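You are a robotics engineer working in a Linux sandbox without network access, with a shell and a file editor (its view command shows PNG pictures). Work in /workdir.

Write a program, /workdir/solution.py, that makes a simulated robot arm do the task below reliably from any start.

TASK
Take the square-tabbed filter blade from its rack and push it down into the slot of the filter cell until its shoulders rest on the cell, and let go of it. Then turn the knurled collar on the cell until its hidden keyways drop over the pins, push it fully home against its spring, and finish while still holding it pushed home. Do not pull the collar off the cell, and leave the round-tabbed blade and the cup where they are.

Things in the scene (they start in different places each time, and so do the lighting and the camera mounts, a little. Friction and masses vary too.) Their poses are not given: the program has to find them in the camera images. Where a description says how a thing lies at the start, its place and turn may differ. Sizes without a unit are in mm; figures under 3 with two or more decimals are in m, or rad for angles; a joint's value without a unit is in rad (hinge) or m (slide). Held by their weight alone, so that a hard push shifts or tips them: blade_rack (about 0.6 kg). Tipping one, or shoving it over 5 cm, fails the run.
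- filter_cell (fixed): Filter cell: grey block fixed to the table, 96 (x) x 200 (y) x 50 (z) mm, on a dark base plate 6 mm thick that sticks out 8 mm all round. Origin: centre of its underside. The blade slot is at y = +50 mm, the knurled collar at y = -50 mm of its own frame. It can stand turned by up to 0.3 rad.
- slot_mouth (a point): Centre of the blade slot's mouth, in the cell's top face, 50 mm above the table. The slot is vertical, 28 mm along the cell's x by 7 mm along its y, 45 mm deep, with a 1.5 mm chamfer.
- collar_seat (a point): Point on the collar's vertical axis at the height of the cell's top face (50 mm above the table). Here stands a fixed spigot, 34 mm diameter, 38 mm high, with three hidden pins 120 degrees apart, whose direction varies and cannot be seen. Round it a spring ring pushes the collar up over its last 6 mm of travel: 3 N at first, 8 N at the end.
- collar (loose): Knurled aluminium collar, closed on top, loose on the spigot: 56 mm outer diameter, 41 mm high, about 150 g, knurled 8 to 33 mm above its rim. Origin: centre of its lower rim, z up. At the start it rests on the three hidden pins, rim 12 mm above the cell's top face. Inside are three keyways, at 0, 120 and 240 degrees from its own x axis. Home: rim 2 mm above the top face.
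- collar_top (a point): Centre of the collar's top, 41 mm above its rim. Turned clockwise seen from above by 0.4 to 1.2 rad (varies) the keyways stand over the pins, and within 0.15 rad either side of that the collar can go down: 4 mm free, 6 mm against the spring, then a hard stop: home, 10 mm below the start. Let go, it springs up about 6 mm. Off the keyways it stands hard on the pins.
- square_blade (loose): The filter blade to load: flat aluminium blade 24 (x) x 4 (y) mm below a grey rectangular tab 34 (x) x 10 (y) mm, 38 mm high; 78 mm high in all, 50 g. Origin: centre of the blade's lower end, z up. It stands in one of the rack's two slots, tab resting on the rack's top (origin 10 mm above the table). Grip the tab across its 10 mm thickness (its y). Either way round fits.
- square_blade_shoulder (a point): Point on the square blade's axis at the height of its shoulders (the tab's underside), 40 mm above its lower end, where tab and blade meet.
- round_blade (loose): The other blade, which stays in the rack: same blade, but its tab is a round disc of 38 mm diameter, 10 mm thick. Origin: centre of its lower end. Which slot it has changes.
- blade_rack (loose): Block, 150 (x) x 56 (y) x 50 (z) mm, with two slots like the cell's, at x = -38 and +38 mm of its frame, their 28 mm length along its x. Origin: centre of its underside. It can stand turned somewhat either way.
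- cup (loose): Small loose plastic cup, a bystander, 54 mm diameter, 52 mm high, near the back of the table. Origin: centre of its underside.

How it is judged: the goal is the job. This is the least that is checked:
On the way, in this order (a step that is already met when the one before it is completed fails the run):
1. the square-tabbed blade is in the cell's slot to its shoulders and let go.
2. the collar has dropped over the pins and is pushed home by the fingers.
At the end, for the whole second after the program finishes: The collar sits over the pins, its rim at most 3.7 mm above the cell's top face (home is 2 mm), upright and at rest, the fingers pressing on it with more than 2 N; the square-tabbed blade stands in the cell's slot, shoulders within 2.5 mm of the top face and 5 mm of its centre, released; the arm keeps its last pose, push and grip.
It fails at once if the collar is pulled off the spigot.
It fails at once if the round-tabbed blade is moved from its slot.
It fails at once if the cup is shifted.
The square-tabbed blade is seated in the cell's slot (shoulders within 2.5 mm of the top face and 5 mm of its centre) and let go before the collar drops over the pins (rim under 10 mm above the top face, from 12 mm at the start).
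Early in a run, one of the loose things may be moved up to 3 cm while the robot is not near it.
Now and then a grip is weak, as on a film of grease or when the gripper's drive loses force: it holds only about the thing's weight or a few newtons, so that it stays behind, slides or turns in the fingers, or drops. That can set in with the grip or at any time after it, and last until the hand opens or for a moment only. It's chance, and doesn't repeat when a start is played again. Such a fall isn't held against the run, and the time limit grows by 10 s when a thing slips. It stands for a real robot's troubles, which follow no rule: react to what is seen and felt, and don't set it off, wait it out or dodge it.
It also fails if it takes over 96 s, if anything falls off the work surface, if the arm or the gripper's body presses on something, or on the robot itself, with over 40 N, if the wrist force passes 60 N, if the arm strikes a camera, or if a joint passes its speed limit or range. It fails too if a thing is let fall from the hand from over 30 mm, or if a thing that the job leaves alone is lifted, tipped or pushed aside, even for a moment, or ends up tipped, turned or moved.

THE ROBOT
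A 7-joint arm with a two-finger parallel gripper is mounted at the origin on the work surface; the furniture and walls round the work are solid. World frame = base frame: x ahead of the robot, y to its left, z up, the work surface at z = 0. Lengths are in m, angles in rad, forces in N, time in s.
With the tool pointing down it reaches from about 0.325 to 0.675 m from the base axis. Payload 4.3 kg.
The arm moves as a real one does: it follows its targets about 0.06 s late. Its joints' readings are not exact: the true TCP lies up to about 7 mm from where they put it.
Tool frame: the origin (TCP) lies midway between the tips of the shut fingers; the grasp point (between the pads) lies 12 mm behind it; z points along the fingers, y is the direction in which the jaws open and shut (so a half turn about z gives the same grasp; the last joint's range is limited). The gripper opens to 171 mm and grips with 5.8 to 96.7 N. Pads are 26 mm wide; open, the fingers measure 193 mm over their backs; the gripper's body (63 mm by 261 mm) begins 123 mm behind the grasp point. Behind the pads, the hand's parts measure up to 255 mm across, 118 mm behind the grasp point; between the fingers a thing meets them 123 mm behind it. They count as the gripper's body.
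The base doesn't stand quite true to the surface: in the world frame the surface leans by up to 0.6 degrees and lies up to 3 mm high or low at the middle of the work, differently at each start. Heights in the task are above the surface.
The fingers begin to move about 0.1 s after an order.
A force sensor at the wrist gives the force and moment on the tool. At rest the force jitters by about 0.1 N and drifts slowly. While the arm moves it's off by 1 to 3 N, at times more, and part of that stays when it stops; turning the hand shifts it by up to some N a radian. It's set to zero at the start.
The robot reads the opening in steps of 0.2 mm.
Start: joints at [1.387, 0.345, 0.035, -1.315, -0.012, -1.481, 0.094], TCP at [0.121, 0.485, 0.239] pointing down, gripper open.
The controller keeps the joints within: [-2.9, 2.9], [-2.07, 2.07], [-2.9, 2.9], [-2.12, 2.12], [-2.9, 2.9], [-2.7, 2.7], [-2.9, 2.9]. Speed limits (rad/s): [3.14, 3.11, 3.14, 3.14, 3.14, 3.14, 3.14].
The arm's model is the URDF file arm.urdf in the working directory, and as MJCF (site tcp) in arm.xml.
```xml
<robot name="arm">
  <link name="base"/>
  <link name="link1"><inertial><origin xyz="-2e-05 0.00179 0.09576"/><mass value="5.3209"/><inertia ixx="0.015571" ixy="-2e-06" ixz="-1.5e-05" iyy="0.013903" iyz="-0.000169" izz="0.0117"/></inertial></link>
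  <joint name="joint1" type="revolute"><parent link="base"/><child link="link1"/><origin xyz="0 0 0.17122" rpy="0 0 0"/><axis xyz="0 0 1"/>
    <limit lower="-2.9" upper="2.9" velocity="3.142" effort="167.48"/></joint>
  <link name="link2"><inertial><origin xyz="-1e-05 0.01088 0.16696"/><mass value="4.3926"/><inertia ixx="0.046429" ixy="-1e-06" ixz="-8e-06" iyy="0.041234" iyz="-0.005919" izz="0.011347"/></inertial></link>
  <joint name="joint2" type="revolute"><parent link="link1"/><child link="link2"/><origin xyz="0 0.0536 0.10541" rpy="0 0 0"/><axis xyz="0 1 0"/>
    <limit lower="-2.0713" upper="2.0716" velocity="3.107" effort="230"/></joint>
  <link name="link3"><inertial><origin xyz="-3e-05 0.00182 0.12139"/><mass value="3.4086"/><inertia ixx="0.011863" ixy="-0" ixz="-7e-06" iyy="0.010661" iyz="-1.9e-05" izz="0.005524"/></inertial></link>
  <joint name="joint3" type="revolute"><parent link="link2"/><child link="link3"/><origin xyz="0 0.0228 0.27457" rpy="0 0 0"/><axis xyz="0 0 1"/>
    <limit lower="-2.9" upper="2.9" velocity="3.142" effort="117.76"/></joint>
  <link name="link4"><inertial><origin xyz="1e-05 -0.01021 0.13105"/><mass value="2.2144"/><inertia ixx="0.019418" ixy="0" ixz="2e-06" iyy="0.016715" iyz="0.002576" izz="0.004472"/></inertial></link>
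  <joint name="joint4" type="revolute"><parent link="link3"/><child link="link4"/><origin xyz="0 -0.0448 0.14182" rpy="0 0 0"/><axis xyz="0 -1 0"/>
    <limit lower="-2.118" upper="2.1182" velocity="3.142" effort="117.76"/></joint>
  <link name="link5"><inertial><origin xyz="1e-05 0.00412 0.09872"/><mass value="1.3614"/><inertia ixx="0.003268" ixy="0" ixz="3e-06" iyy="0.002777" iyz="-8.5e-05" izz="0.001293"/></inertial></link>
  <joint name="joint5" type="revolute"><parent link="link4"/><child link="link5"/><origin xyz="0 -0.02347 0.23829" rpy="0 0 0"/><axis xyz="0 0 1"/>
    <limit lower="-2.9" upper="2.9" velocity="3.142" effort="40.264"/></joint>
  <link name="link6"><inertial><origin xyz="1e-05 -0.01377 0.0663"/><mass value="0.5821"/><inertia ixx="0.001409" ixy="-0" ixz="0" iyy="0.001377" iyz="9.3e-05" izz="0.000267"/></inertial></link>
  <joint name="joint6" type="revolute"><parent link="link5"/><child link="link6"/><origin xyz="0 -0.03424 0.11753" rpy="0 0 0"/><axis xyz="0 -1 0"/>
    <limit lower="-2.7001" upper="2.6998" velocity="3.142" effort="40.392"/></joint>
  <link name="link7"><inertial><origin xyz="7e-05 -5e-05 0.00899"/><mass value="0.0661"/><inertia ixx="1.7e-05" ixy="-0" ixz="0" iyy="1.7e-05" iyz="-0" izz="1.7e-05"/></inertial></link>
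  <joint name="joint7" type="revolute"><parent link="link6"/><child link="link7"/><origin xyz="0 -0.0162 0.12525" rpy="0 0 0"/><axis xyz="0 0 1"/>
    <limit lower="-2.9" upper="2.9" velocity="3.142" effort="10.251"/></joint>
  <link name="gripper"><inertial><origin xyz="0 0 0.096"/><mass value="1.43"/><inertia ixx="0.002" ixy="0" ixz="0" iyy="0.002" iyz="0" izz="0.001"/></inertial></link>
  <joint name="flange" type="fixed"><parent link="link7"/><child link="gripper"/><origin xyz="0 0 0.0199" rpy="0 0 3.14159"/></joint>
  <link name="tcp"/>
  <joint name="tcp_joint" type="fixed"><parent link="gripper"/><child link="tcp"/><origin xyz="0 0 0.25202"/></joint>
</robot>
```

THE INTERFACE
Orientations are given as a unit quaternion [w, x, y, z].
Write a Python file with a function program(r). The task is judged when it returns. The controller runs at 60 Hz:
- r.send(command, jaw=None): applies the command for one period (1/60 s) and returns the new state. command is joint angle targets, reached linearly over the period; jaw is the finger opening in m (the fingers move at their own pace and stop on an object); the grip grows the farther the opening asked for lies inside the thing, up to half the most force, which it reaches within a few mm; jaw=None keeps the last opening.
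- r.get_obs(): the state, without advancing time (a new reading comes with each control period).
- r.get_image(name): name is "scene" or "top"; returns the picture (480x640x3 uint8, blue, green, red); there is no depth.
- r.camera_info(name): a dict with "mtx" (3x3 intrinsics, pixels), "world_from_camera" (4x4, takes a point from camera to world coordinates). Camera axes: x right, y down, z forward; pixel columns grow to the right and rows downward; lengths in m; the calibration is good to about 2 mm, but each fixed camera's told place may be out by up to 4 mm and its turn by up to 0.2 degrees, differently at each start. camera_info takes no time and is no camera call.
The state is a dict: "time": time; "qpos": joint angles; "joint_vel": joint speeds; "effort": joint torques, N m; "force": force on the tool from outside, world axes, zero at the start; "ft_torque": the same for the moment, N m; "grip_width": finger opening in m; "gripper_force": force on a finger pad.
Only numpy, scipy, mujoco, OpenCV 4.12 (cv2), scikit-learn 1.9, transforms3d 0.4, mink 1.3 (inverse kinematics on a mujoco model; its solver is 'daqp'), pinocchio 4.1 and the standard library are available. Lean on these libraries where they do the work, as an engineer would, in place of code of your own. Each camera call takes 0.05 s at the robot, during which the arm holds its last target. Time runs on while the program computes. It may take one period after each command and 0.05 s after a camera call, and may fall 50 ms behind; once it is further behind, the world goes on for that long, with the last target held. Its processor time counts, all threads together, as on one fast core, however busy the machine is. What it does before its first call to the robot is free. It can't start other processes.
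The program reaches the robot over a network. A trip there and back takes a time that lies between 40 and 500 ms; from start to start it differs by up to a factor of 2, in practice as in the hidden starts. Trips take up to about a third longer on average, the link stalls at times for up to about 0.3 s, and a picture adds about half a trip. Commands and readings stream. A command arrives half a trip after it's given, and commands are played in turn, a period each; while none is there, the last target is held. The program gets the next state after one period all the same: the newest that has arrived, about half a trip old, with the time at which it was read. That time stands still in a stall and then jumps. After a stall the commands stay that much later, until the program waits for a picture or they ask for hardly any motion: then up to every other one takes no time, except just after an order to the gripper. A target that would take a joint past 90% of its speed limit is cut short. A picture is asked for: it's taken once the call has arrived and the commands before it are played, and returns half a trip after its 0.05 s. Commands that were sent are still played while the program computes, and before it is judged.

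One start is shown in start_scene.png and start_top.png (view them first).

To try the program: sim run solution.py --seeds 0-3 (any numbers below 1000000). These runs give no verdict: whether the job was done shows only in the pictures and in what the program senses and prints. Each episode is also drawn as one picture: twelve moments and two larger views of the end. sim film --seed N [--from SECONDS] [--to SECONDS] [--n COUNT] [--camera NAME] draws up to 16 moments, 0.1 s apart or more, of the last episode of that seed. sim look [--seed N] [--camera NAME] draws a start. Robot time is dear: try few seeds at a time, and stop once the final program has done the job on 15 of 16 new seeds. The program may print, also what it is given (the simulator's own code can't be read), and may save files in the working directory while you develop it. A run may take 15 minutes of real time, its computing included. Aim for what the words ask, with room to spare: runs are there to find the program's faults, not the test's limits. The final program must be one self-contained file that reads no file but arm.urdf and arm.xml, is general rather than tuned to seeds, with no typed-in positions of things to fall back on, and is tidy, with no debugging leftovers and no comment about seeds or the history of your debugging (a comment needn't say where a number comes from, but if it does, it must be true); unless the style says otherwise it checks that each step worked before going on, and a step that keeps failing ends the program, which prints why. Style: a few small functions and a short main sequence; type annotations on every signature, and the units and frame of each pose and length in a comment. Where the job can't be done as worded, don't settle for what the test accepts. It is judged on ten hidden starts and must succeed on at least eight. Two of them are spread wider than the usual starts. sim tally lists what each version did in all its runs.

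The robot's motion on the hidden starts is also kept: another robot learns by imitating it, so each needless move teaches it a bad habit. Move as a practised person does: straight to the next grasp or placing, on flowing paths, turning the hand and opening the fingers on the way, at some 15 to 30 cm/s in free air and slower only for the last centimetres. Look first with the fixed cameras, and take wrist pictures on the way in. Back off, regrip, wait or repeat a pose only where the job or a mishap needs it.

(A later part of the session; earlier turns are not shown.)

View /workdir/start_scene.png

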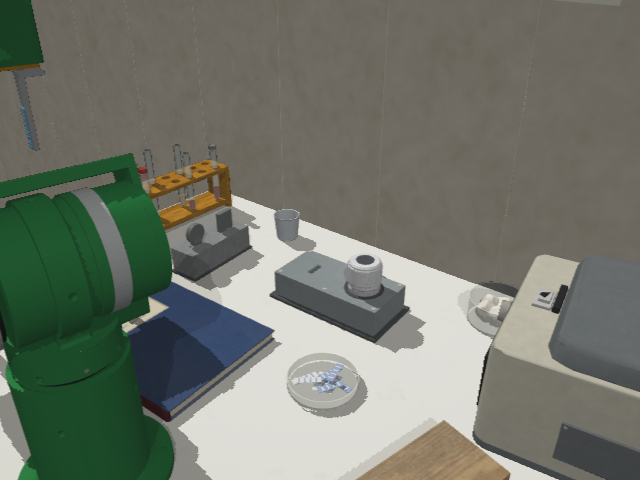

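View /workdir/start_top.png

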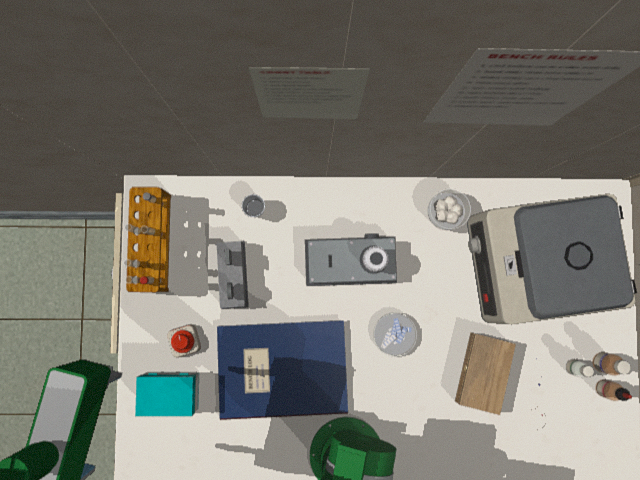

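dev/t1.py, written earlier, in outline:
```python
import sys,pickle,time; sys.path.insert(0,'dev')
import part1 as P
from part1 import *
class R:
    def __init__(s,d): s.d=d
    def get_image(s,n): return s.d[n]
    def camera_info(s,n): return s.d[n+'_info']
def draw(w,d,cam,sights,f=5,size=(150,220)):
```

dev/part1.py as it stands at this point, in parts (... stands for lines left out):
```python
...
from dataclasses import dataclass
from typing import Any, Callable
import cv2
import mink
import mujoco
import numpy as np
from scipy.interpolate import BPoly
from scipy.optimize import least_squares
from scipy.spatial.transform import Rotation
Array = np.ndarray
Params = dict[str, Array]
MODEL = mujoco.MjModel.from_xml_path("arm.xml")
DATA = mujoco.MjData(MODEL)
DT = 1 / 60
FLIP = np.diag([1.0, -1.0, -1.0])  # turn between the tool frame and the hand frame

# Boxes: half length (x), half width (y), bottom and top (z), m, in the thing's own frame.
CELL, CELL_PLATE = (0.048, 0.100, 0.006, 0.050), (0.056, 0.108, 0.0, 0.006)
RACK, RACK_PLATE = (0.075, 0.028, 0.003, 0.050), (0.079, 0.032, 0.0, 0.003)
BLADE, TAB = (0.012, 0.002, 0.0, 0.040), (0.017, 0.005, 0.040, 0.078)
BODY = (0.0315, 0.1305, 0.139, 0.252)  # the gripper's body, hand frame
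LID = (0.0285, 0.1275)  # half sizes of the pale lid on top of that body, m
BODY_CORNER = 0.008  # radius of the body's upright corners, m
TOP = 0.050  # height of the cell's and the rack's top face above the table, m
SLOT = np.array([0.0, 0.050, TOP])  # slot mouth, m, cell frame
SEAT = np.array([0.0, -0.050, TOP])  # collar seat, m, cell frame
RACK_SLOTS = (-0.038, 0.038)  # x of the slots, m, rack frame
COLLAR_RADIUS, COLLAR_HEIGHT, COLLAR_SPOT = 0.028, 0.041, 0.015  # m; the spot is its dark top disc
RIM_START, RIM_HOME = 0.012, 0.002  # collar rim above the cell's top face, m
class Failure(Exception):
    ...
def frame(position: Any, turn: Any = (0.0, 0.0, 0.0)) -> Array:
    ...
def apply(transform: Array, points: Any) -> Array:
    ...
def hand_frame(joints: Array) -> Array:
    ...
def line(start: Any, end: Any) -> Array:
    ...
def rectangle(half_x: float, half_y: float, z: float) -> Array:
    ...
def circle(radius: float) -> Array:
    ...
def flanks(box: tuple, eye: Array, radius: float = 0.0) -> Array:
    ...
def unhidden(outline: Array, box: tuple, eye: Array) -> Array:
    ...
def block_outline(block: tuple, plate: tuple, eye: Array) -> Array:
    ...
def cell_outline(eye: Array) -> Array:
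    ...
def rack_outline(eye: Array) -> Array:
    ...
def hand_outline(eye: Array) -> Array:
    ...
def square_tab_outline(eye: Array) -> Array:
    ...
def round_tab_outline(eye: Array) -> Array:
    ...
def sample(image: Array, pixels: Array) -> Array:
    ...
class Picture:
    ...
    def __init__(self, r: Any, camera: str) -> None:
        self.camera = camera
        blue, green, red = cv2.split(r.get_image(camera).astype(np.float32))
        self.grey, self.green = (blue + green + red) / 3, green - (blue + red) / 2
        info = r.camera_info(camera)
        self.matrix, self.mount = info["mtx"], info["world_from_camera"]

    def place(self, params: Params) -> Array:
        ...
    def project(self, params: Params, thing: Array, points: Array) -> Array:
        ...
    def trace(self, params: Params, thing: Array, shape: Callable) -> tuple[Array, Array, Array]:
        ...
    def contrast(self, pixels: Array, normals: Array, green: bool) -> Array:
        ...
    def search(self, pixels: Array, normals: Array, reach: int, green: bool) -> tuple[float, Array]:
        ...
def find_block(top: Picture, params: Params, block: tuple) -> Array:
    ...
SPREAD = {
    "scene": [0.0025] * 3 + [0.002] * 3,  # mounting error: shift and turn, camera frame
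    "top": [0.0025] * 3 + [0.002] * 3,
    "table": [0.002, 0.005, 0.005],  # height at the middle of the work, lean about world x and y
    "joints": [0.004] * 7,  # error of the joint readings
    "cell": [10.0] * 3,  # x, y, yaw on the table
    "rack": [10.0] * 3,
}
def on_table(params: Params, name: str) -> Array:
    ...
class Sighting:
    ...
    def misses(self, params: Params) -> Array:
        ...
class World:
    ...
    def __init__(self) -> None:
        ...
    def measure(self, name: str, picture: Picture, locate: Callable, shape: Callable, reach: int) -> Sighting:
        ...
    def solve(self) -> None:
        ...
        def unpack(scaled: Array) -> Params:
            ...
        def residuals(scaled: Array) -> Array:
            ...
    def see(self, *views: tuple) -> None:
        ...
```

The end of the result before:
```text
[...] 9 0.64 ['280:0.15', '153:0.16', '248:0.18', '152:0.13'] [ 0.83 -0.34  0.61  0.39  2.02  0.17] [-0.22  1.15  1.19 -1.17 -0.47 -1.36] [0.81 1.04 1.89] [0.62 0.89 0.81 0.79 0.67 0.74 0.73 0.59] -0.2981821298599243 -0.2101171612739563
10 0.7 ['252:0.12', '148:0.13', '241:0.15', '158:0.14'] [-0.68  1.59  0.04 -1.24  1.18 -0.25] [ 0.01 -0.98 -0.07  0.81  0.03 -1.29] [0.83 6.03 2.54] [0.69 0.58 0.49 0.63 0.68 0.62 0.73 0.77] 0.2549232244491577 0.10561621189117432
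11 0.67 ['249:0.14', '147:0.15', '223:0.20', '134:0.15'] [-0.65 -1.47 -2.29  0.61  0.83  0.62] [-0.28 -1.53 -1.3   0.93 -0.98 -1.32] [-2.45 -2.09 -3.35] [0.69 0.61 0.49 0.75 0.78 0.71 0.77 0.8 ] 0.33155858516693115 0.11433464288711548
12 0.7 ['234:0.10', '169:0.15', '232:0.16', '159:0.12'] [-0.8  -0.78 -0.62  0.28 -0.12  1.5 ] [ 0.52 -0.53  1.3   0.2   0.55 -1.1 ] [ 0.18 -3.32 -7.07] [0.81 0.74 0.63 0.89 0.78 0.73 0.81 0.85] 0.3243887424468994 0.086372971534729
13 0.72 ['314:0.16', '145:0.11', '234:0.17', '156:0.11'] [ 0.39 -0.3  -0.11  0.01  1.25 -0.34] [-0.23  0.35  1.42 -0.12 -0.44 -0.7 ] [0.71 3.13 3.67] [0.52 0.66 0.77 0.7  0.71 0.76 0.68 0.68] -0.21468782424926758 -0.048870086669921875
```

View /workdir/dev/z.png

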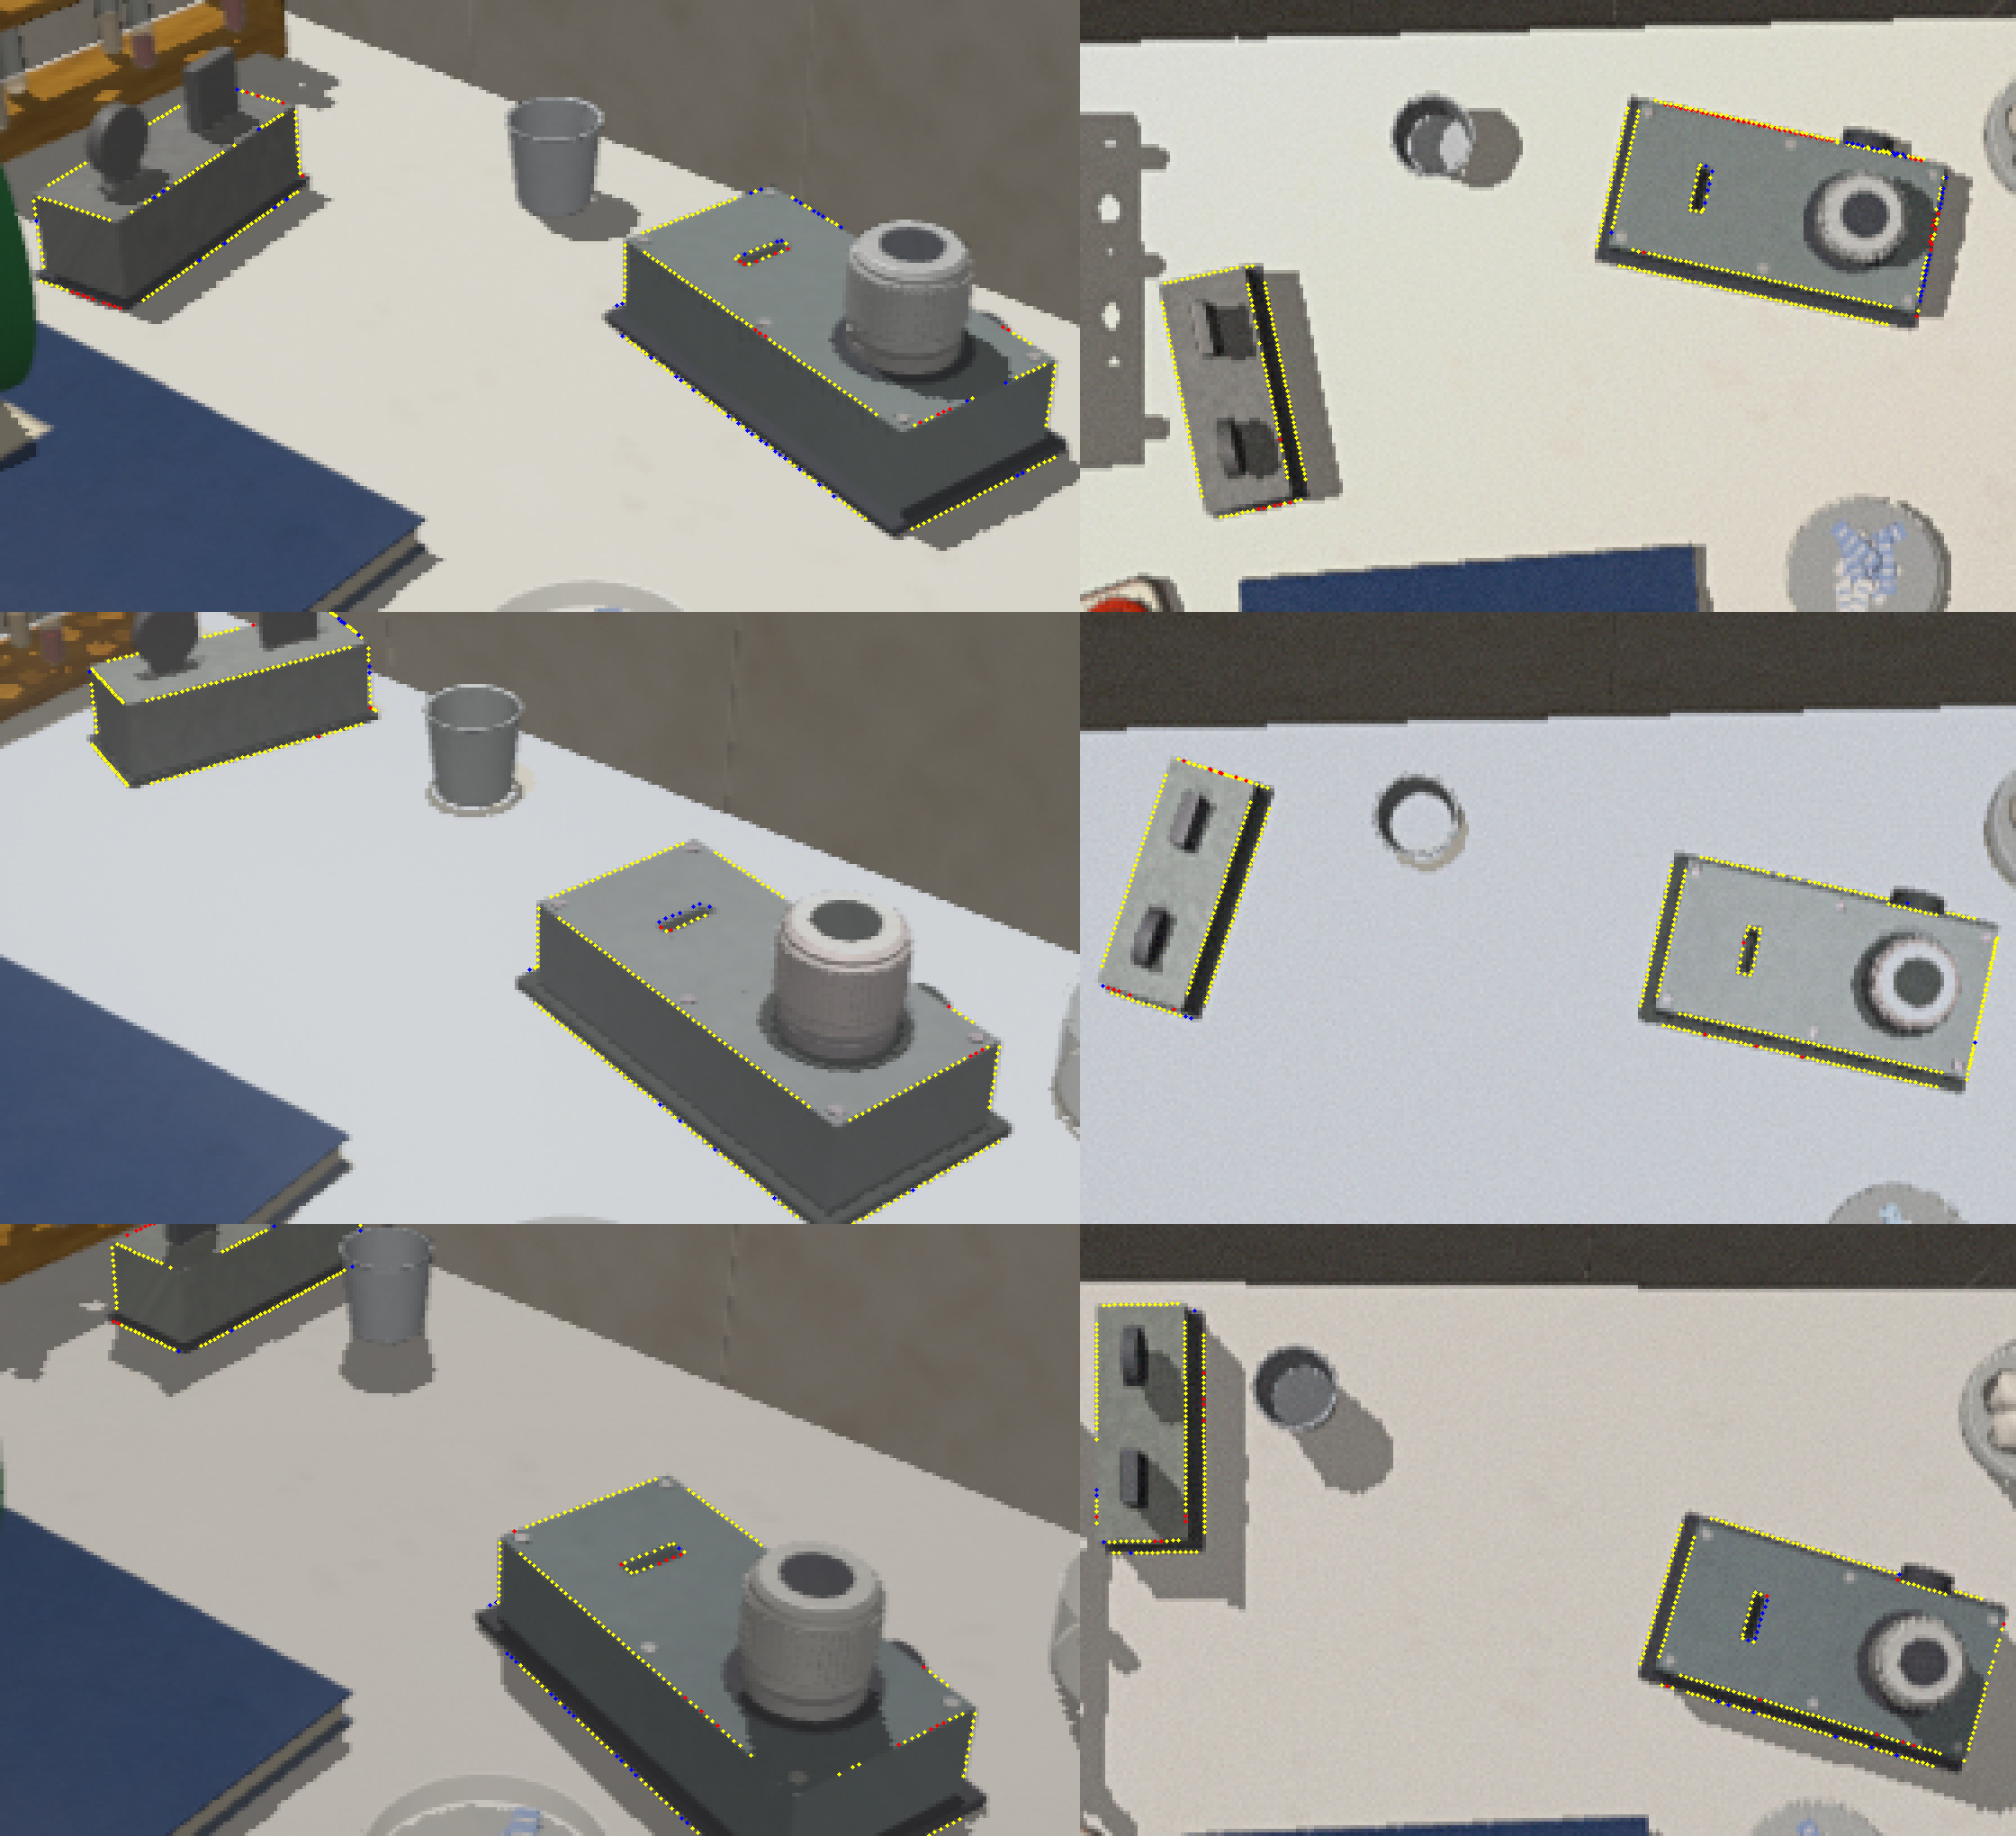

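```bash
cd /workdir; cat > dev/t2.py <<'E'
import sys; sys.path.insert(0,'dev')
from t1 import *
ims=[]
for n in('p1','p5'):
    S,L=pickle.load(open(f'data/{n}.pkl','rb'))
    w,top,sc=first(S[0])
    qt=next(o['qpos'] for p,q,o in L[600:] if o['force'][2]>8)
    def touch(): return (apply(np.linalg.inv(on_table(w.params,'cell')),hand_frame(qt+w.params['joints'])[:3,3])*1e3)
    print(touch())
    for i,d in enumerate(S[1:]):
        q=d['obs']['qpos']; loc=lambda p,q=q:hand_frame(q+p['joints'])
        t=time.process_time()
        w.see(*[('hand',Picture(R(d),c),loc,hand_outline,10) for c in('scene','top')])
        print(round(time.process_time()-t,2),touch(),w.params['joints']*1e3,[f'{len(s.points)}:{np.median(np.abs(s.misses(w.params))):.2f}' for s in w.sightings])
        if n=='p1' and i<3: ims.append(np.hstack([draw(w,d,c,w.sightings[-2:],4,(150,230)) for c in('scene','top')]))
    pickle.dump([(s.picture.camera,s.points,s.misses(w.params)) for s in w.sightings[4:]],open(f'dev/res_{n}.pkl','wb'))
cv2.imwrite('dev/z.png',np.vstack(ims))
E
OMP_NUM_THREADS=1 python dev/t2.py
```

View /workdir/dev/z.png

```text
[-2.3  23.31 52.24]
0.46 [-0.72 22.09 51.82] [-2.44  4.32 -2.03  0.26  0.06 -2.89  4.13] ['198:0.15', '133:0.15', '243:0.15', '147:0.13', '188:0.23', '121:0.42']
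0.58 [-1.1  20.88 50.67] [ 0.43  1.04 -5.47 -1.47 -6.42 -2.33  5.73] ['198:0.13', '133:0.15', '243:0.15', '147:0.14', '188:0.45', '121:0.43', '208:0.35', '73:0.42']
0.68 [-0.79 20.75 50.99] [ 0.98 -0.15 -5.9  -1.91 -7.74 -1.83  4.98] ['198:0.14', '133:0.15', '243:0.17', '147:0.13', '188:0.50', '121:0.44', '208:0.35', '73:0.44', '223:0.37', '88:0.29']
0.81 [-0.9  20.47 51.2 ] [ 2.6   0.39 -9.92 -3.82 -9.28  0.12  3.49] ['198:0.15', '133:0.15', '243:0.18', '147:0.14', '188:0.54', '121:0.40', '208:0.23', '73:0.42', '223:0.44', '88:0.32', '242:0.45', '133:0.44']
0.92 [-0.87 20.03 51.04] [  2.49   1.11 -10.43  -0.52  -9.    -2.51   3.17] ['198:0.15', '133:0.15', '243:0.18', '147:0.14', '188:0.55', '121:0.40', '208:0.19', '73:0.42', '223:0.46', '88:0.33', '242:0.43', '133:0.44', '212:0.28', '80:0.37']
[-4.16 18.43 51.98]
0.47 [-2.47 17.49 50.38] [-2.62  5.98 -0.79 -0.98 -0.26 -5.3   0.45] ['233:0.13', '167:0.16', '221:0.23', '162:0.11', '163:0.28', '102:0.29']
0.57 [-2.21 16.7  50.58] [-1.92  8.18 -2.4   0.89 -0.68 -6.    3.8 ] ['233:0.13', '167:0.18', '221:0.21', '162:0.11', '163:0.29', '102:0.34', '183:0.21', '107:0.47']
0.69 [-1.54 16.34 51.52] [-1.88 10.95 -3.7   5.29 -3.67 -5.04  4.69] ['233:0.13', '167:0.18', '221:0.17', '162:0.10', '163:0.34', '102:0.37', '183:0.27', '107:0.49', '187:0.41', '86:0.24']
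0.79 [-1.8  15.58 51.44] [-1.91 11.22 -3.76  3.01 -2.94 -5.24  1.6 ] ['233:0.12', '167:0.18', '221:0.18', '162:0.12', '163:0.28', '102:0.36', '183:0.26', '107:0.43', '187:0.46', '86:0.17', '191:0.72', '124:0.35']
0.9 [-1.74 15.83 51.44] [-3.03 12.55 -2.98  4.5  -4.7  -4.88  2.21] ['233:0.14', '167:0.17', '221:0.18', '162:0.11', '163:0.29', '102:0.30', '183:0.22', '107:0.43', '187:0.43', '86:0.16', '191:0.80', '124:0.33', '194:0.23', '105:0.33']
```

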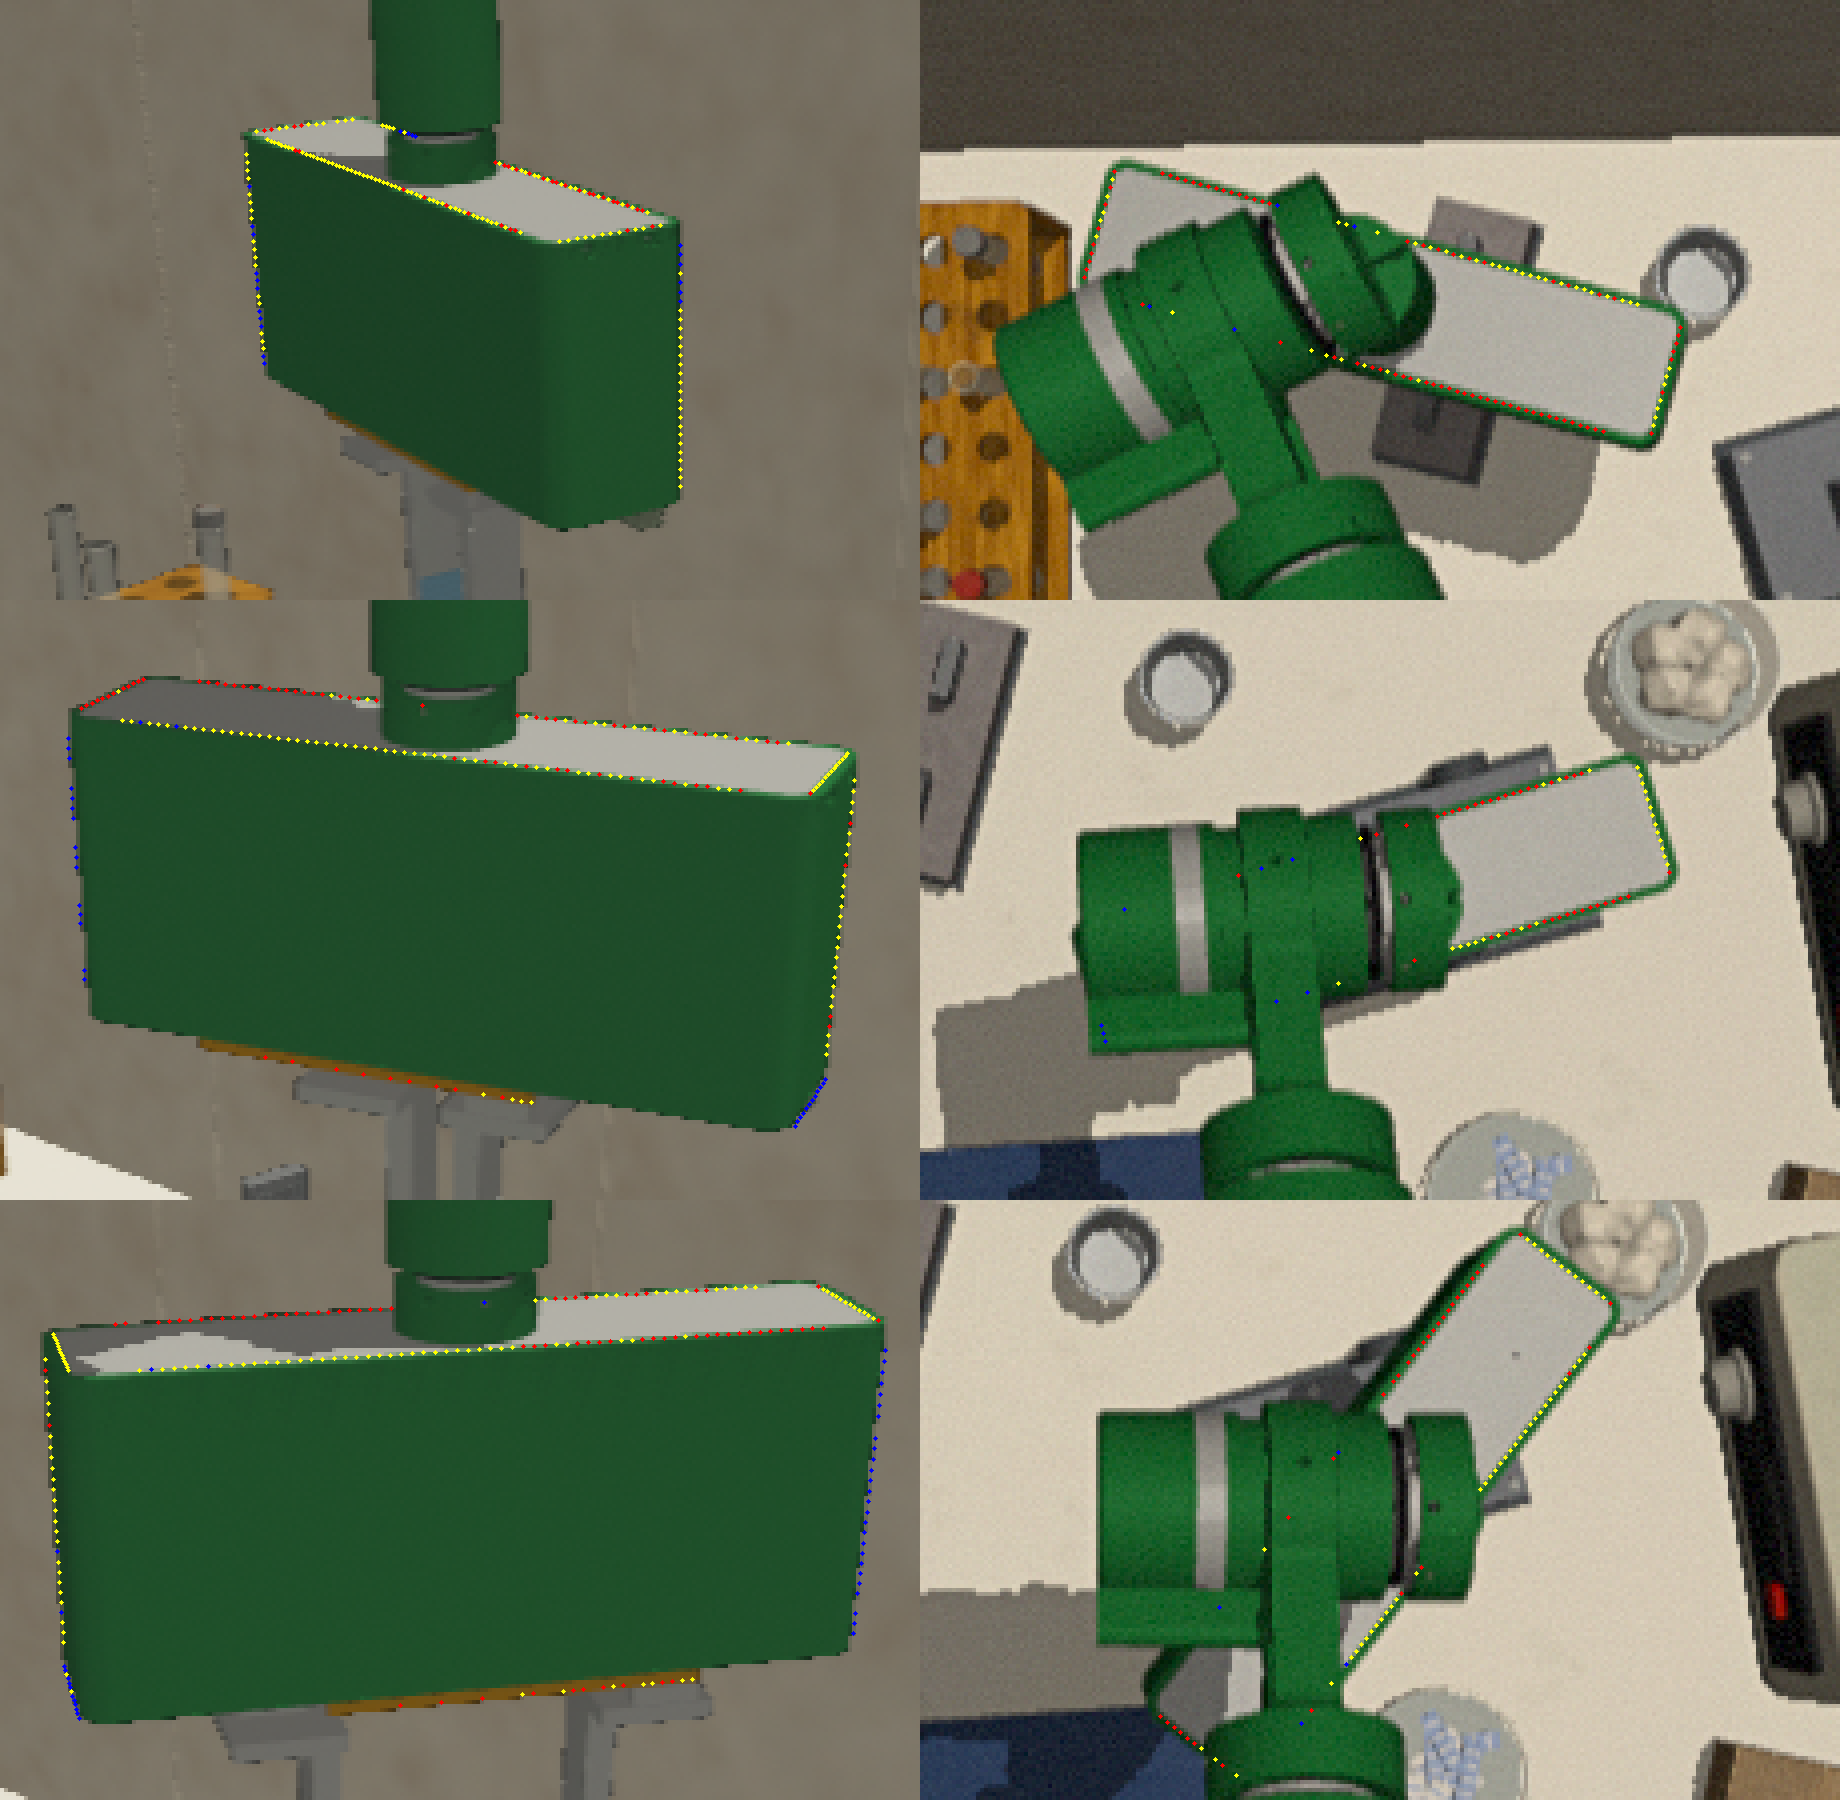

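```bash
cd /workdir; sed -i 's/green - (blue + red) \/ 2/green - np.maximum(blue, red)/; s/BODY = (0.0315, 0.1305, 0.139, 0.252)/BODY = (0.0315, 0.1305, 0.143, 0.252)/; s/LID = (0.0285, 0.1275)/LID = (0.028, 0.127)/' dev/part1.py
cat > dev/t3.py <<'E'
import sys; sys.path.insert(0,'dev')
from t1 import *
P.SPREAD['dims']=[.003]*8
def misses(s,p):
    pts=s.points
    if s.name=='hand':
        d=p['dims']; pts=pts.copy(); sg=np.sign(pts)
        lid=np.isclose(pts[:,2],BODY[3]); bot=np.isclose(pts[:,2],BODY[2]); fl=~lid&~bot
        pts[lid]+=sg[lid]*d[:3]; pts[bot]+=sg[bot]*[d[3],d[4],d[5]]; pts[fl]+=sg[fl]*[d[3]+d[6],d[4]+d[6],0]
    return np.sum((s.picture.project(p,s.locate(p),pts)-s.pixels)*s.normals,1)
Sighting.misses=misses
for n in('p1','p5'):
    S,L=pickle.load(open(f'data/{n}.pkl','rb'))
    w,top,sc=first(S[0])
    qt=next(o['qpos'] for p,q,o in L[600:] if o['force'][2]>8)
    def touch(): return (apply(np.linalg.inv(on_table(w.params,'cell')),hand_frame(qt+w.params['joints'])[:3,3])*1e3)
    for i,d in enumerate(S[1:]):
        q=d['obs']['qpos']; loc=lambda p,q=q:hand_frame(q+p['joints'])
        w.see(*[('hand',Picture(R(d),c),loc,hand_outline,10) for c in('scene','top')])
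        print(touch(),w.params['dims']*1e3,w.params['joints']*1e3)
    print([f'{len(s.points)}:{np.median(np.abs(s.misses(w.params))):.2f}' for s in w.sightings], w.params['scene']*1e3,w.params['top']*1e3)
E
OMP_NUM_THREADS=1 python dev/t3.py
```

```text
[-0.07 20.37 51.62] [-0.61 -1.06  0.41 -0.28 -0.12  0.24 -0.43  0.  ] [-1.99  2.14 -1.37  1.11 -1.41 -0.45  0.31]
[-0.6  20.31 51.77] [-0.59 -0.81 -0.71  0.03  0.38 -0.46 -0.96  0.  ] [-0.79  1.07 -3.27  0.73 -1.97 -1.91 -0.35]
[-0.47 20.14 52.28] [-0.62 -0.41 -1.45 -0.78  0.08 -1.74 -0.44  0.  ] [-1.09 -0.89 -4.06  0.17 -3.19 -1.9  -1.38]
[-1.72 21.23 50.84] [-0.52 -0.47  0.78  0.06  0.65  0.65 -0.81  0.  ] [ 0.78  3.35 -6.46 -1.69 -1.21 -1.83 -1.86]
[-2.05 20.1  51.22] [-0.57 -0.58 -0.67  0.04  0.16 -0.73 -0.68  0.  ] [ 0.95  2.91 -8.12  0.64 -6.45 -2.98 -1.42]
['198:0.13', '133:0.14', '243:0.14', '147:0.14', '267:0.27', '118:0.11', '88:0.12', '70:0.13', '70:0.88', '93:0.11', '182:0.44', '132:0.08', '274:0.20', '79:0.16'] [-3.34  0.16 -4.11 -1.29  1.1  -4.42] [ 1.93  0.81 -0.64  1.41  2.39 -0.6 ]
[-0.92 16.34 49.76] [-0.53 -0.84  0.74 -0.31 -0.43  0.45 -0.45  0.  ] [-2.92  4.82 -1.58 -0.21 -1.77 -2.7  -0.43]
[-1.22 15.93 49.48] [-0.55 -0.91  0.92 -0.52 -0.26  0.66 -0.43  0.  ] [-2.67  5.58 -2.01  0.27 -1.95 -3.32 -0.27]
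[-0.25 15.24 50.6 ] [-0.58 -0.57 -0.65 -1.24 -0.98 -1.34  0.24  0.  ] [-2.21  5.79 -4.78  1.98 -8.23 -1.44  0.47]
[-0.11 15.12 50.72] [-0.55 -0.61 -0.57 -0.29 -0.71 -0.96 -0.17  0.  ] [-1.32  5.3  -5.22  1.19 -8.2  -1.3   0.25]
[ 0.13 15.26 51.43] [-0.56 -0.67 -0.53 -1.05 -0.74 -1.47  0.23  0.  ] [ 0.08  5.36 -5.98  1.97 -7.86 -2.04  0.72]
['233:0.12', '167:0.16', '221:0.19', '162:0.10', '257:0.26', '114:0.13', '259:0.24', '112:0.16', '222:0.32', '95:0.08', '45:1.06', '130:0.11', '265:0.21', '109:0.13'] [-1.64 -1.45 -5.44 -3.67  1.97 -0.89] [-1.14  1.23 -0.89  0.74  1.22 -2.12]
```

```bash
cd /workdir; sed -i 's/LID = (0.028, 0.127)/LID = (0.0275, 0.1264)/' dev/part1.py
cat > dev/t4.py <<'E'
import sys; sys.path.insert(0,'dev')
from t1 import *
import copy
ims=[]
for n in('p1','p5'):
    S,L=pickle.load(open(f'data/{n}.pkl','rb'))
    w0,top,sc=first(S[0])
    qt=next(o['qpos'] for p,q,o in L[600:] if o['force'][2]>8)
    def touch(): return (apply(np.linalg.inv(on_table(w.params,'cell')),hand_frame(qt+w.params['joints'])[:3,3])*1e3)
    row=[]
    for i,d in enumerate(S[1:]):
        w=copy.copy(w0)
        q=d['obs']['qpos']; loc=lambda p,q=q:hand_frame(q+p['joints'])
        w.see(*[('hand',Picture(R(d),c),loc,hand_outline,10) for c in('scene','top')])
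        print(touch(),w.params['joints']*1e3,[f'{len(s.points)}:{np.median(np.abs(s.misses(w.params))):.2f}' for s in w.sightings],np.abs(d['obs']['joint_vel']).max())
        if i in(1,2,3): row.append(draw(w,d,'scene',w.sightings[-2:],3,(150,230)))
    ims.append(np.hstack(row))
cv2.imwrite('dev/z.png',np.vstack(ims))
E
OMP_NUM_THREADS=1 python dev/t4.py
```

View /workdir/dev/z.png

```text
[-0.2  21.07 51.95] [-2.43  2.78 -2.27  1.08 -0.79 -1.36  3.1 ] ['198:0.13', '133:0.14', '243:0.15', '147:0.13', '263:0.17', '114:0.15'] 0.0029349121362115004
[-1.17 20.05 50.05] [-1.    4.67 -1.56  0.24 -3.86 -0.38  1.95] ['198:0.13', '133:0.13', '243:0.14', '147:0.13', '272:0.21', '72:0.13'] 0.0012773695158979598
[-1.05 20.1  49.93] [-0.03  3.74 -0.99  0.33 -6.14  1.92  0.88] ['198:0.14', '133:0.13', '243:0.14', '147:0.13', '273:0.25', '93:0.11'] 0.0030174496018413035
[ 2.67 17.29 53.28] [-1.57 -0.57 -3.25  3.58 -5.75  5.29  3.5 ] ['198:0.13', '133:0.15', '243:0.15', '147:0.12', '270:0.16', '131:0.13'] 0.003988987659653947
[-0.98 19.96 50.38] [-0.48  3.94 -1.35  0.66 -3.62  0.22  0.66] ['198:0.13', '133:0.13', '243:0.15', '147:0.13', '267:0.18', '82:0.18'] 0.0007524714797905173
[-1.34 16.88 50.39] [-3.55  5.01 -2.41 -0.05 -0.73 -3.93  2.25] ['233:0.12', '167:0.16', '221:0.22', '162:0.11', '249:0.20', '111:0.14'] 0.0031746766219805816
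[-0.74 16.4  50.61] [-2.41  4.75 -2.12  0.62 -1.83 -3.15  2.39] ['233:0.12', '167:0.17', '221:0.21', '162:0.12', '247:0.18', '111:0.14'] 0.001137839860070825
[ 0.02 15.15 48.74] [-0.27  4.8  -1.73  0.13 -8.26  1.94  1.52] ['233:0.11', '167:0.15', '221:0.20', '162:0.11', '272:0.28', '94:0.11'] 0.0028858112009839754
[ 4.54 15.77 53.59] [-1.69 -0.37 -3.82  3.72 -7.9   3.99  3.35] ['233:0.11', '167:0.18', '221:0.20', '162:0.13', '268:0.18', '128:0.13'] 0.0032319587920058095
[-0.32 16.4  50.62] [-1.58  4.73 -2.04  1.13 -2.78 -2.89  2.  ] ['233:0.12', '167:0.16', '221:0.20', '162:0.12', '255:0.19', '104:0.12'] 0.0008719236103264431
```

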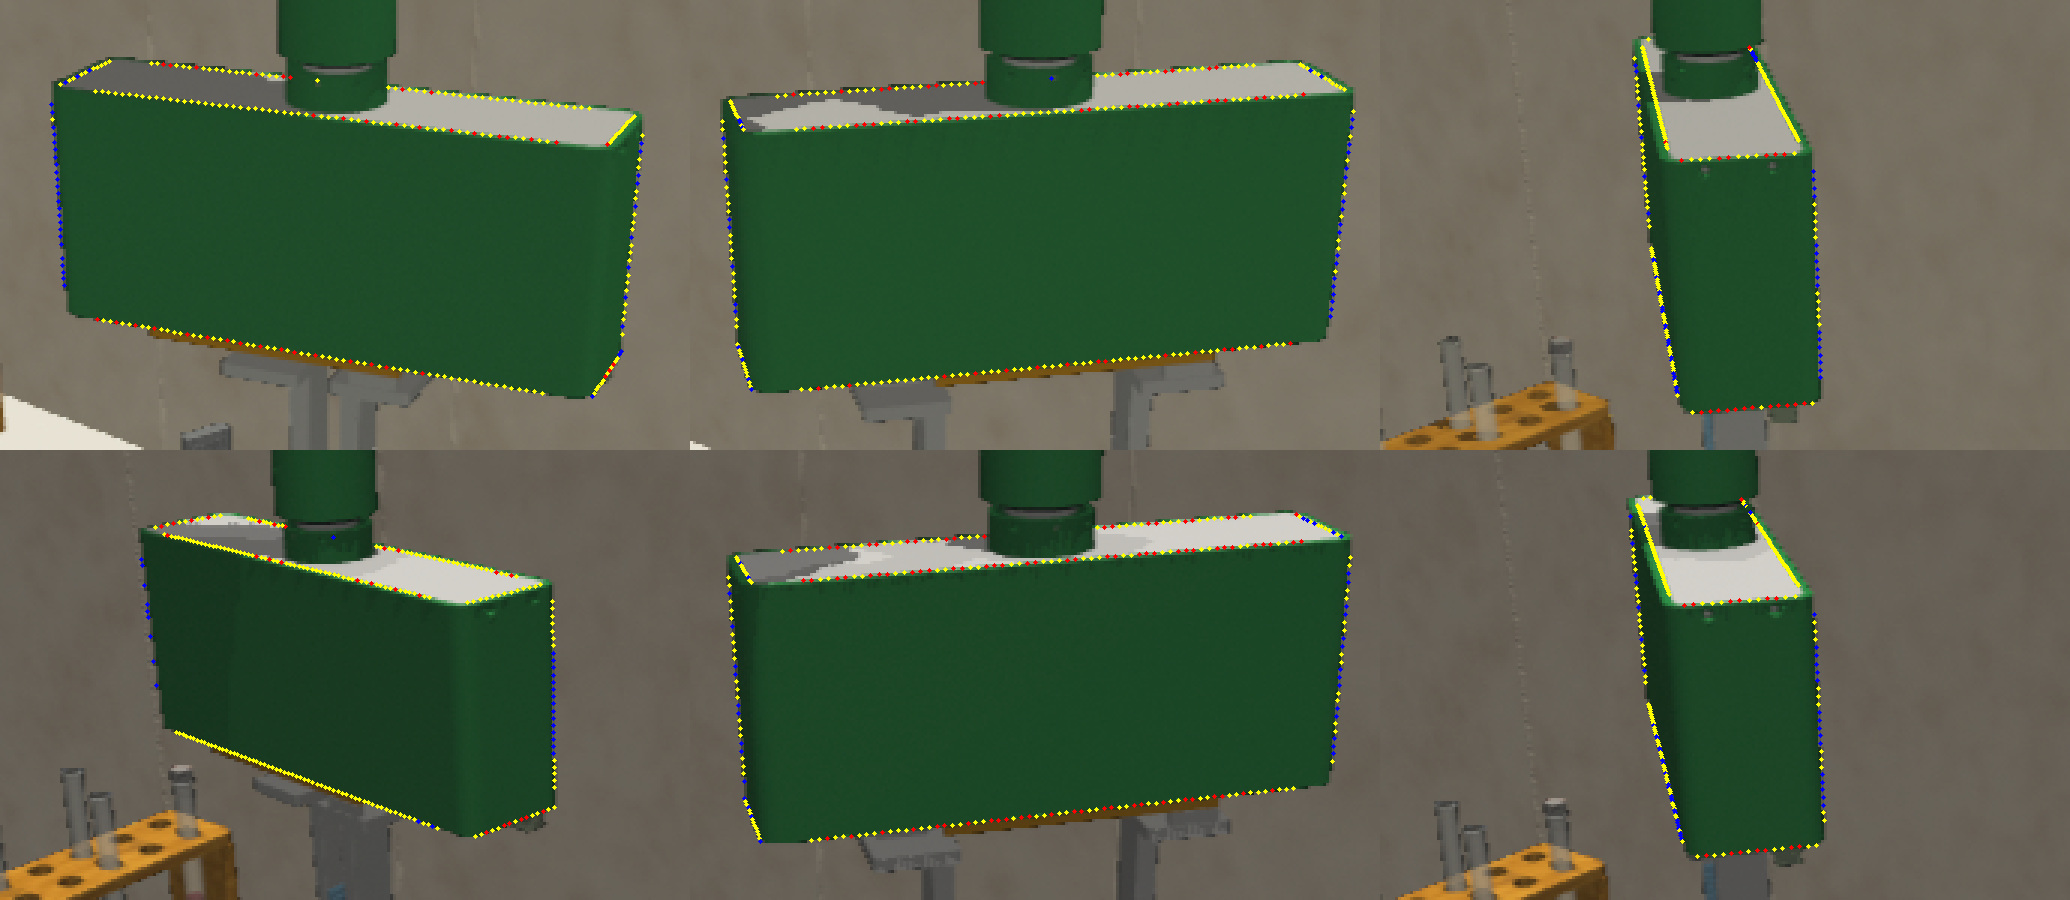

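```bash
cd /workdir; cat > dev/t5.py <<'E'
import sys; sys.path.insert(0,'dev')
from t1 import *
import copy
P.SPREAD['dims']=[.003]*8
def misses(s,p):
    pts=s.points
    if s.name=='hand':
        d=p['dims']; pts=pts.copy(); sg=np.sign(pts)
        lid=np.isclose(pts[:,2],BODY[3]); bot=np.isclose(pts[:,2],BODY[2]); fl=~lid&~bot
        pts[lid]+=sg[lid]*d[:3]; pts[bot]+=sg[bot]*[d[3],d[4],d[5]]; pts[fl]+=sg[fl]*[d[3]+d[6],d[4]+d[7],0]
    return np.sum((s.picture.project(p,s.locate(p),pts)-s.pixels)*s.normals,1)
Sighting.misses=misses
for n in('p1','p5'):
    S,L=pickle.load(open(f'data/{n}.pkl','rb'))
    w0,top,sc=first(S[0]); al=[]
    qt=next(o['qpos'] for p,q,o in L[600:] if o['force'][2]>8)
    def touch(): return (apply(np.linalg.inv(on_table(w.params,'cell')),hand_frame(qt+w.params['joints'])[:3,3])*1e3)
    for i,d in enumerate(S[1:]):
        w=copy.copy(w0)
        q=d['obs']['qpos']; loc=lambda p,q=q:hand_frame(q+p['joints'])
        w.see(*[('hand',Picture(R(d),c),loc,hand_outline,10) for c in('scene','top')]); al+=w.sightings[-2:]
    for name,sel in(('all',al),('top+last',al[1::2]+al[-2:-1])):
      w=copy.copy(w0); w.sightings=w0.sightings+sel; w.solve(); w.solve()
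      print(name,touch(),w.params['dims']*1e3,w.params['joints']*1e3)
      for s in al:
        m=s.misses(w.params); g=np.abs(m)<3; c=s.pixels.mean(0); rot=np.sum((s.pixels-c)@[[0,1],[-1,0]]*s.normals,1)/100; scl=np.sum((s.pixels-c)*s.normals,1)/100
        print('  ',s.picture.camera,np.linalg.lstsq(np.c_[s.normals,rot,scl][g],m[g],rcond=None)[0])
E
OMP_NUM_THREADS=1 python dev/t5.py
```

```text
all [-1.61 19.74 51.98] [-0.11  0.13 -1.36 -1.35 -0.28 -2.31  0.2   0.03] [ 2.2   0.47 -9.16 -0.92 -8.19 -2.32 -0.98]
   scene [ 0.82  0.24 -0.64  0.03]
   top [ 0.09 -0.05 -0.21  0.08]
   scene [ 0.08 -0.09 -0.05  0.05]
   top [-0.19  0.16  0.43  0.63]
   scene [ 0.81 -0.1   0.57  0.07]
   top [-0.19  0.15  0.11 -0.04]
   scene [-0.08  1.39 -0.13 -0.57]
   top [ 0.07  0.08 -0.09  0.08]
   scene [-0.15 -0.01  0.   -0.02]
   top [-0.22  0.03  0.02  0.39]
top+last [-0.85 19.8  50.7 ] [-0.09 -0.08 -0.47 -0.44 -0.35 -0.84 -1.    0.13] [-0.95  3.38 -3.38  0.4  -3.89  0.7  -0.84]
   scene [ 0.09  1.08 -0.21 -0.09]
   top [ 0.18  0.03 -0.07 -0.05]
   scene [-0.04 -0.17 -0.04  0.01]
   top [-0.1   0.01  0.51  0.56]
   scene [ 0.78 -0.37  0.43  0.02]
   top [ 0.04 -0.12  0.15 -0.15]
   scene [-1.01  1.67  0.46 -0.5 ]
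   top [-0.04  0.05 -0.04 -0.04]
   scene [-0.03  0.02  0.03 -0.02]
   top [ 0.03 -0.06  0.16  0.23]
all [-0.94 14.95 49.52] [-0.03 -0.09  1.2  -2.55 -1.62 -0.44  1.48  1.11] [-1.15  8.73 -4.16  1.15 -7.78 -1.56  0.8 ]
   scene [ 0.74 -0.05 -0.26  0.16]
   top [-0.07  0.03 -0.1  -0.1 ]
   scene [ 0.55  0.14 -0.2   0.12]
   top [ 0.08 -0.09 -0.06 -0.03]
   scene [ 0.64 -0.65  1.04 -0.29]
   top [ 0.04 -0.09  0.04  0.05]
   scene [-0.27  1.73 -0.35 -0.85]
   top [-0.11  0.    0.   -0.04]
   scene [ 0.2   0.08 -0.02  0.12]
   top [ 0.1   0.13 -0.08  0.06]
top+last [-0.07 15.72 50.12] [-0.03 -0.27  0.27 -0.64 -0.23 -0.04 -0.13 -0.77] [-2.74  4.32 -2.58  0.69 -4.53 -1.86 -0.55]
   scene [ 0.42  0.03 -0.15 -0.02]
   top [ 0.01  0.03 -0.08 -0.06]
   scene [ 0.11  0.04 -0.14 -0.02]
   top [ 0.12 -0.07 -0.02 -0.05]
   scene [-0.07 -1.21  0.67 -0.31]
   top [ 0.03 -0.07  0.04  0.03]
   scene [-1.16  1.64  0.44 -0.41]
   top [-0.07  0.07 -0.01 -0.06]
   scene [-0.01 -0.02  0.05  0.05]
   top [0.14 0.02 0.01 0.02]
```

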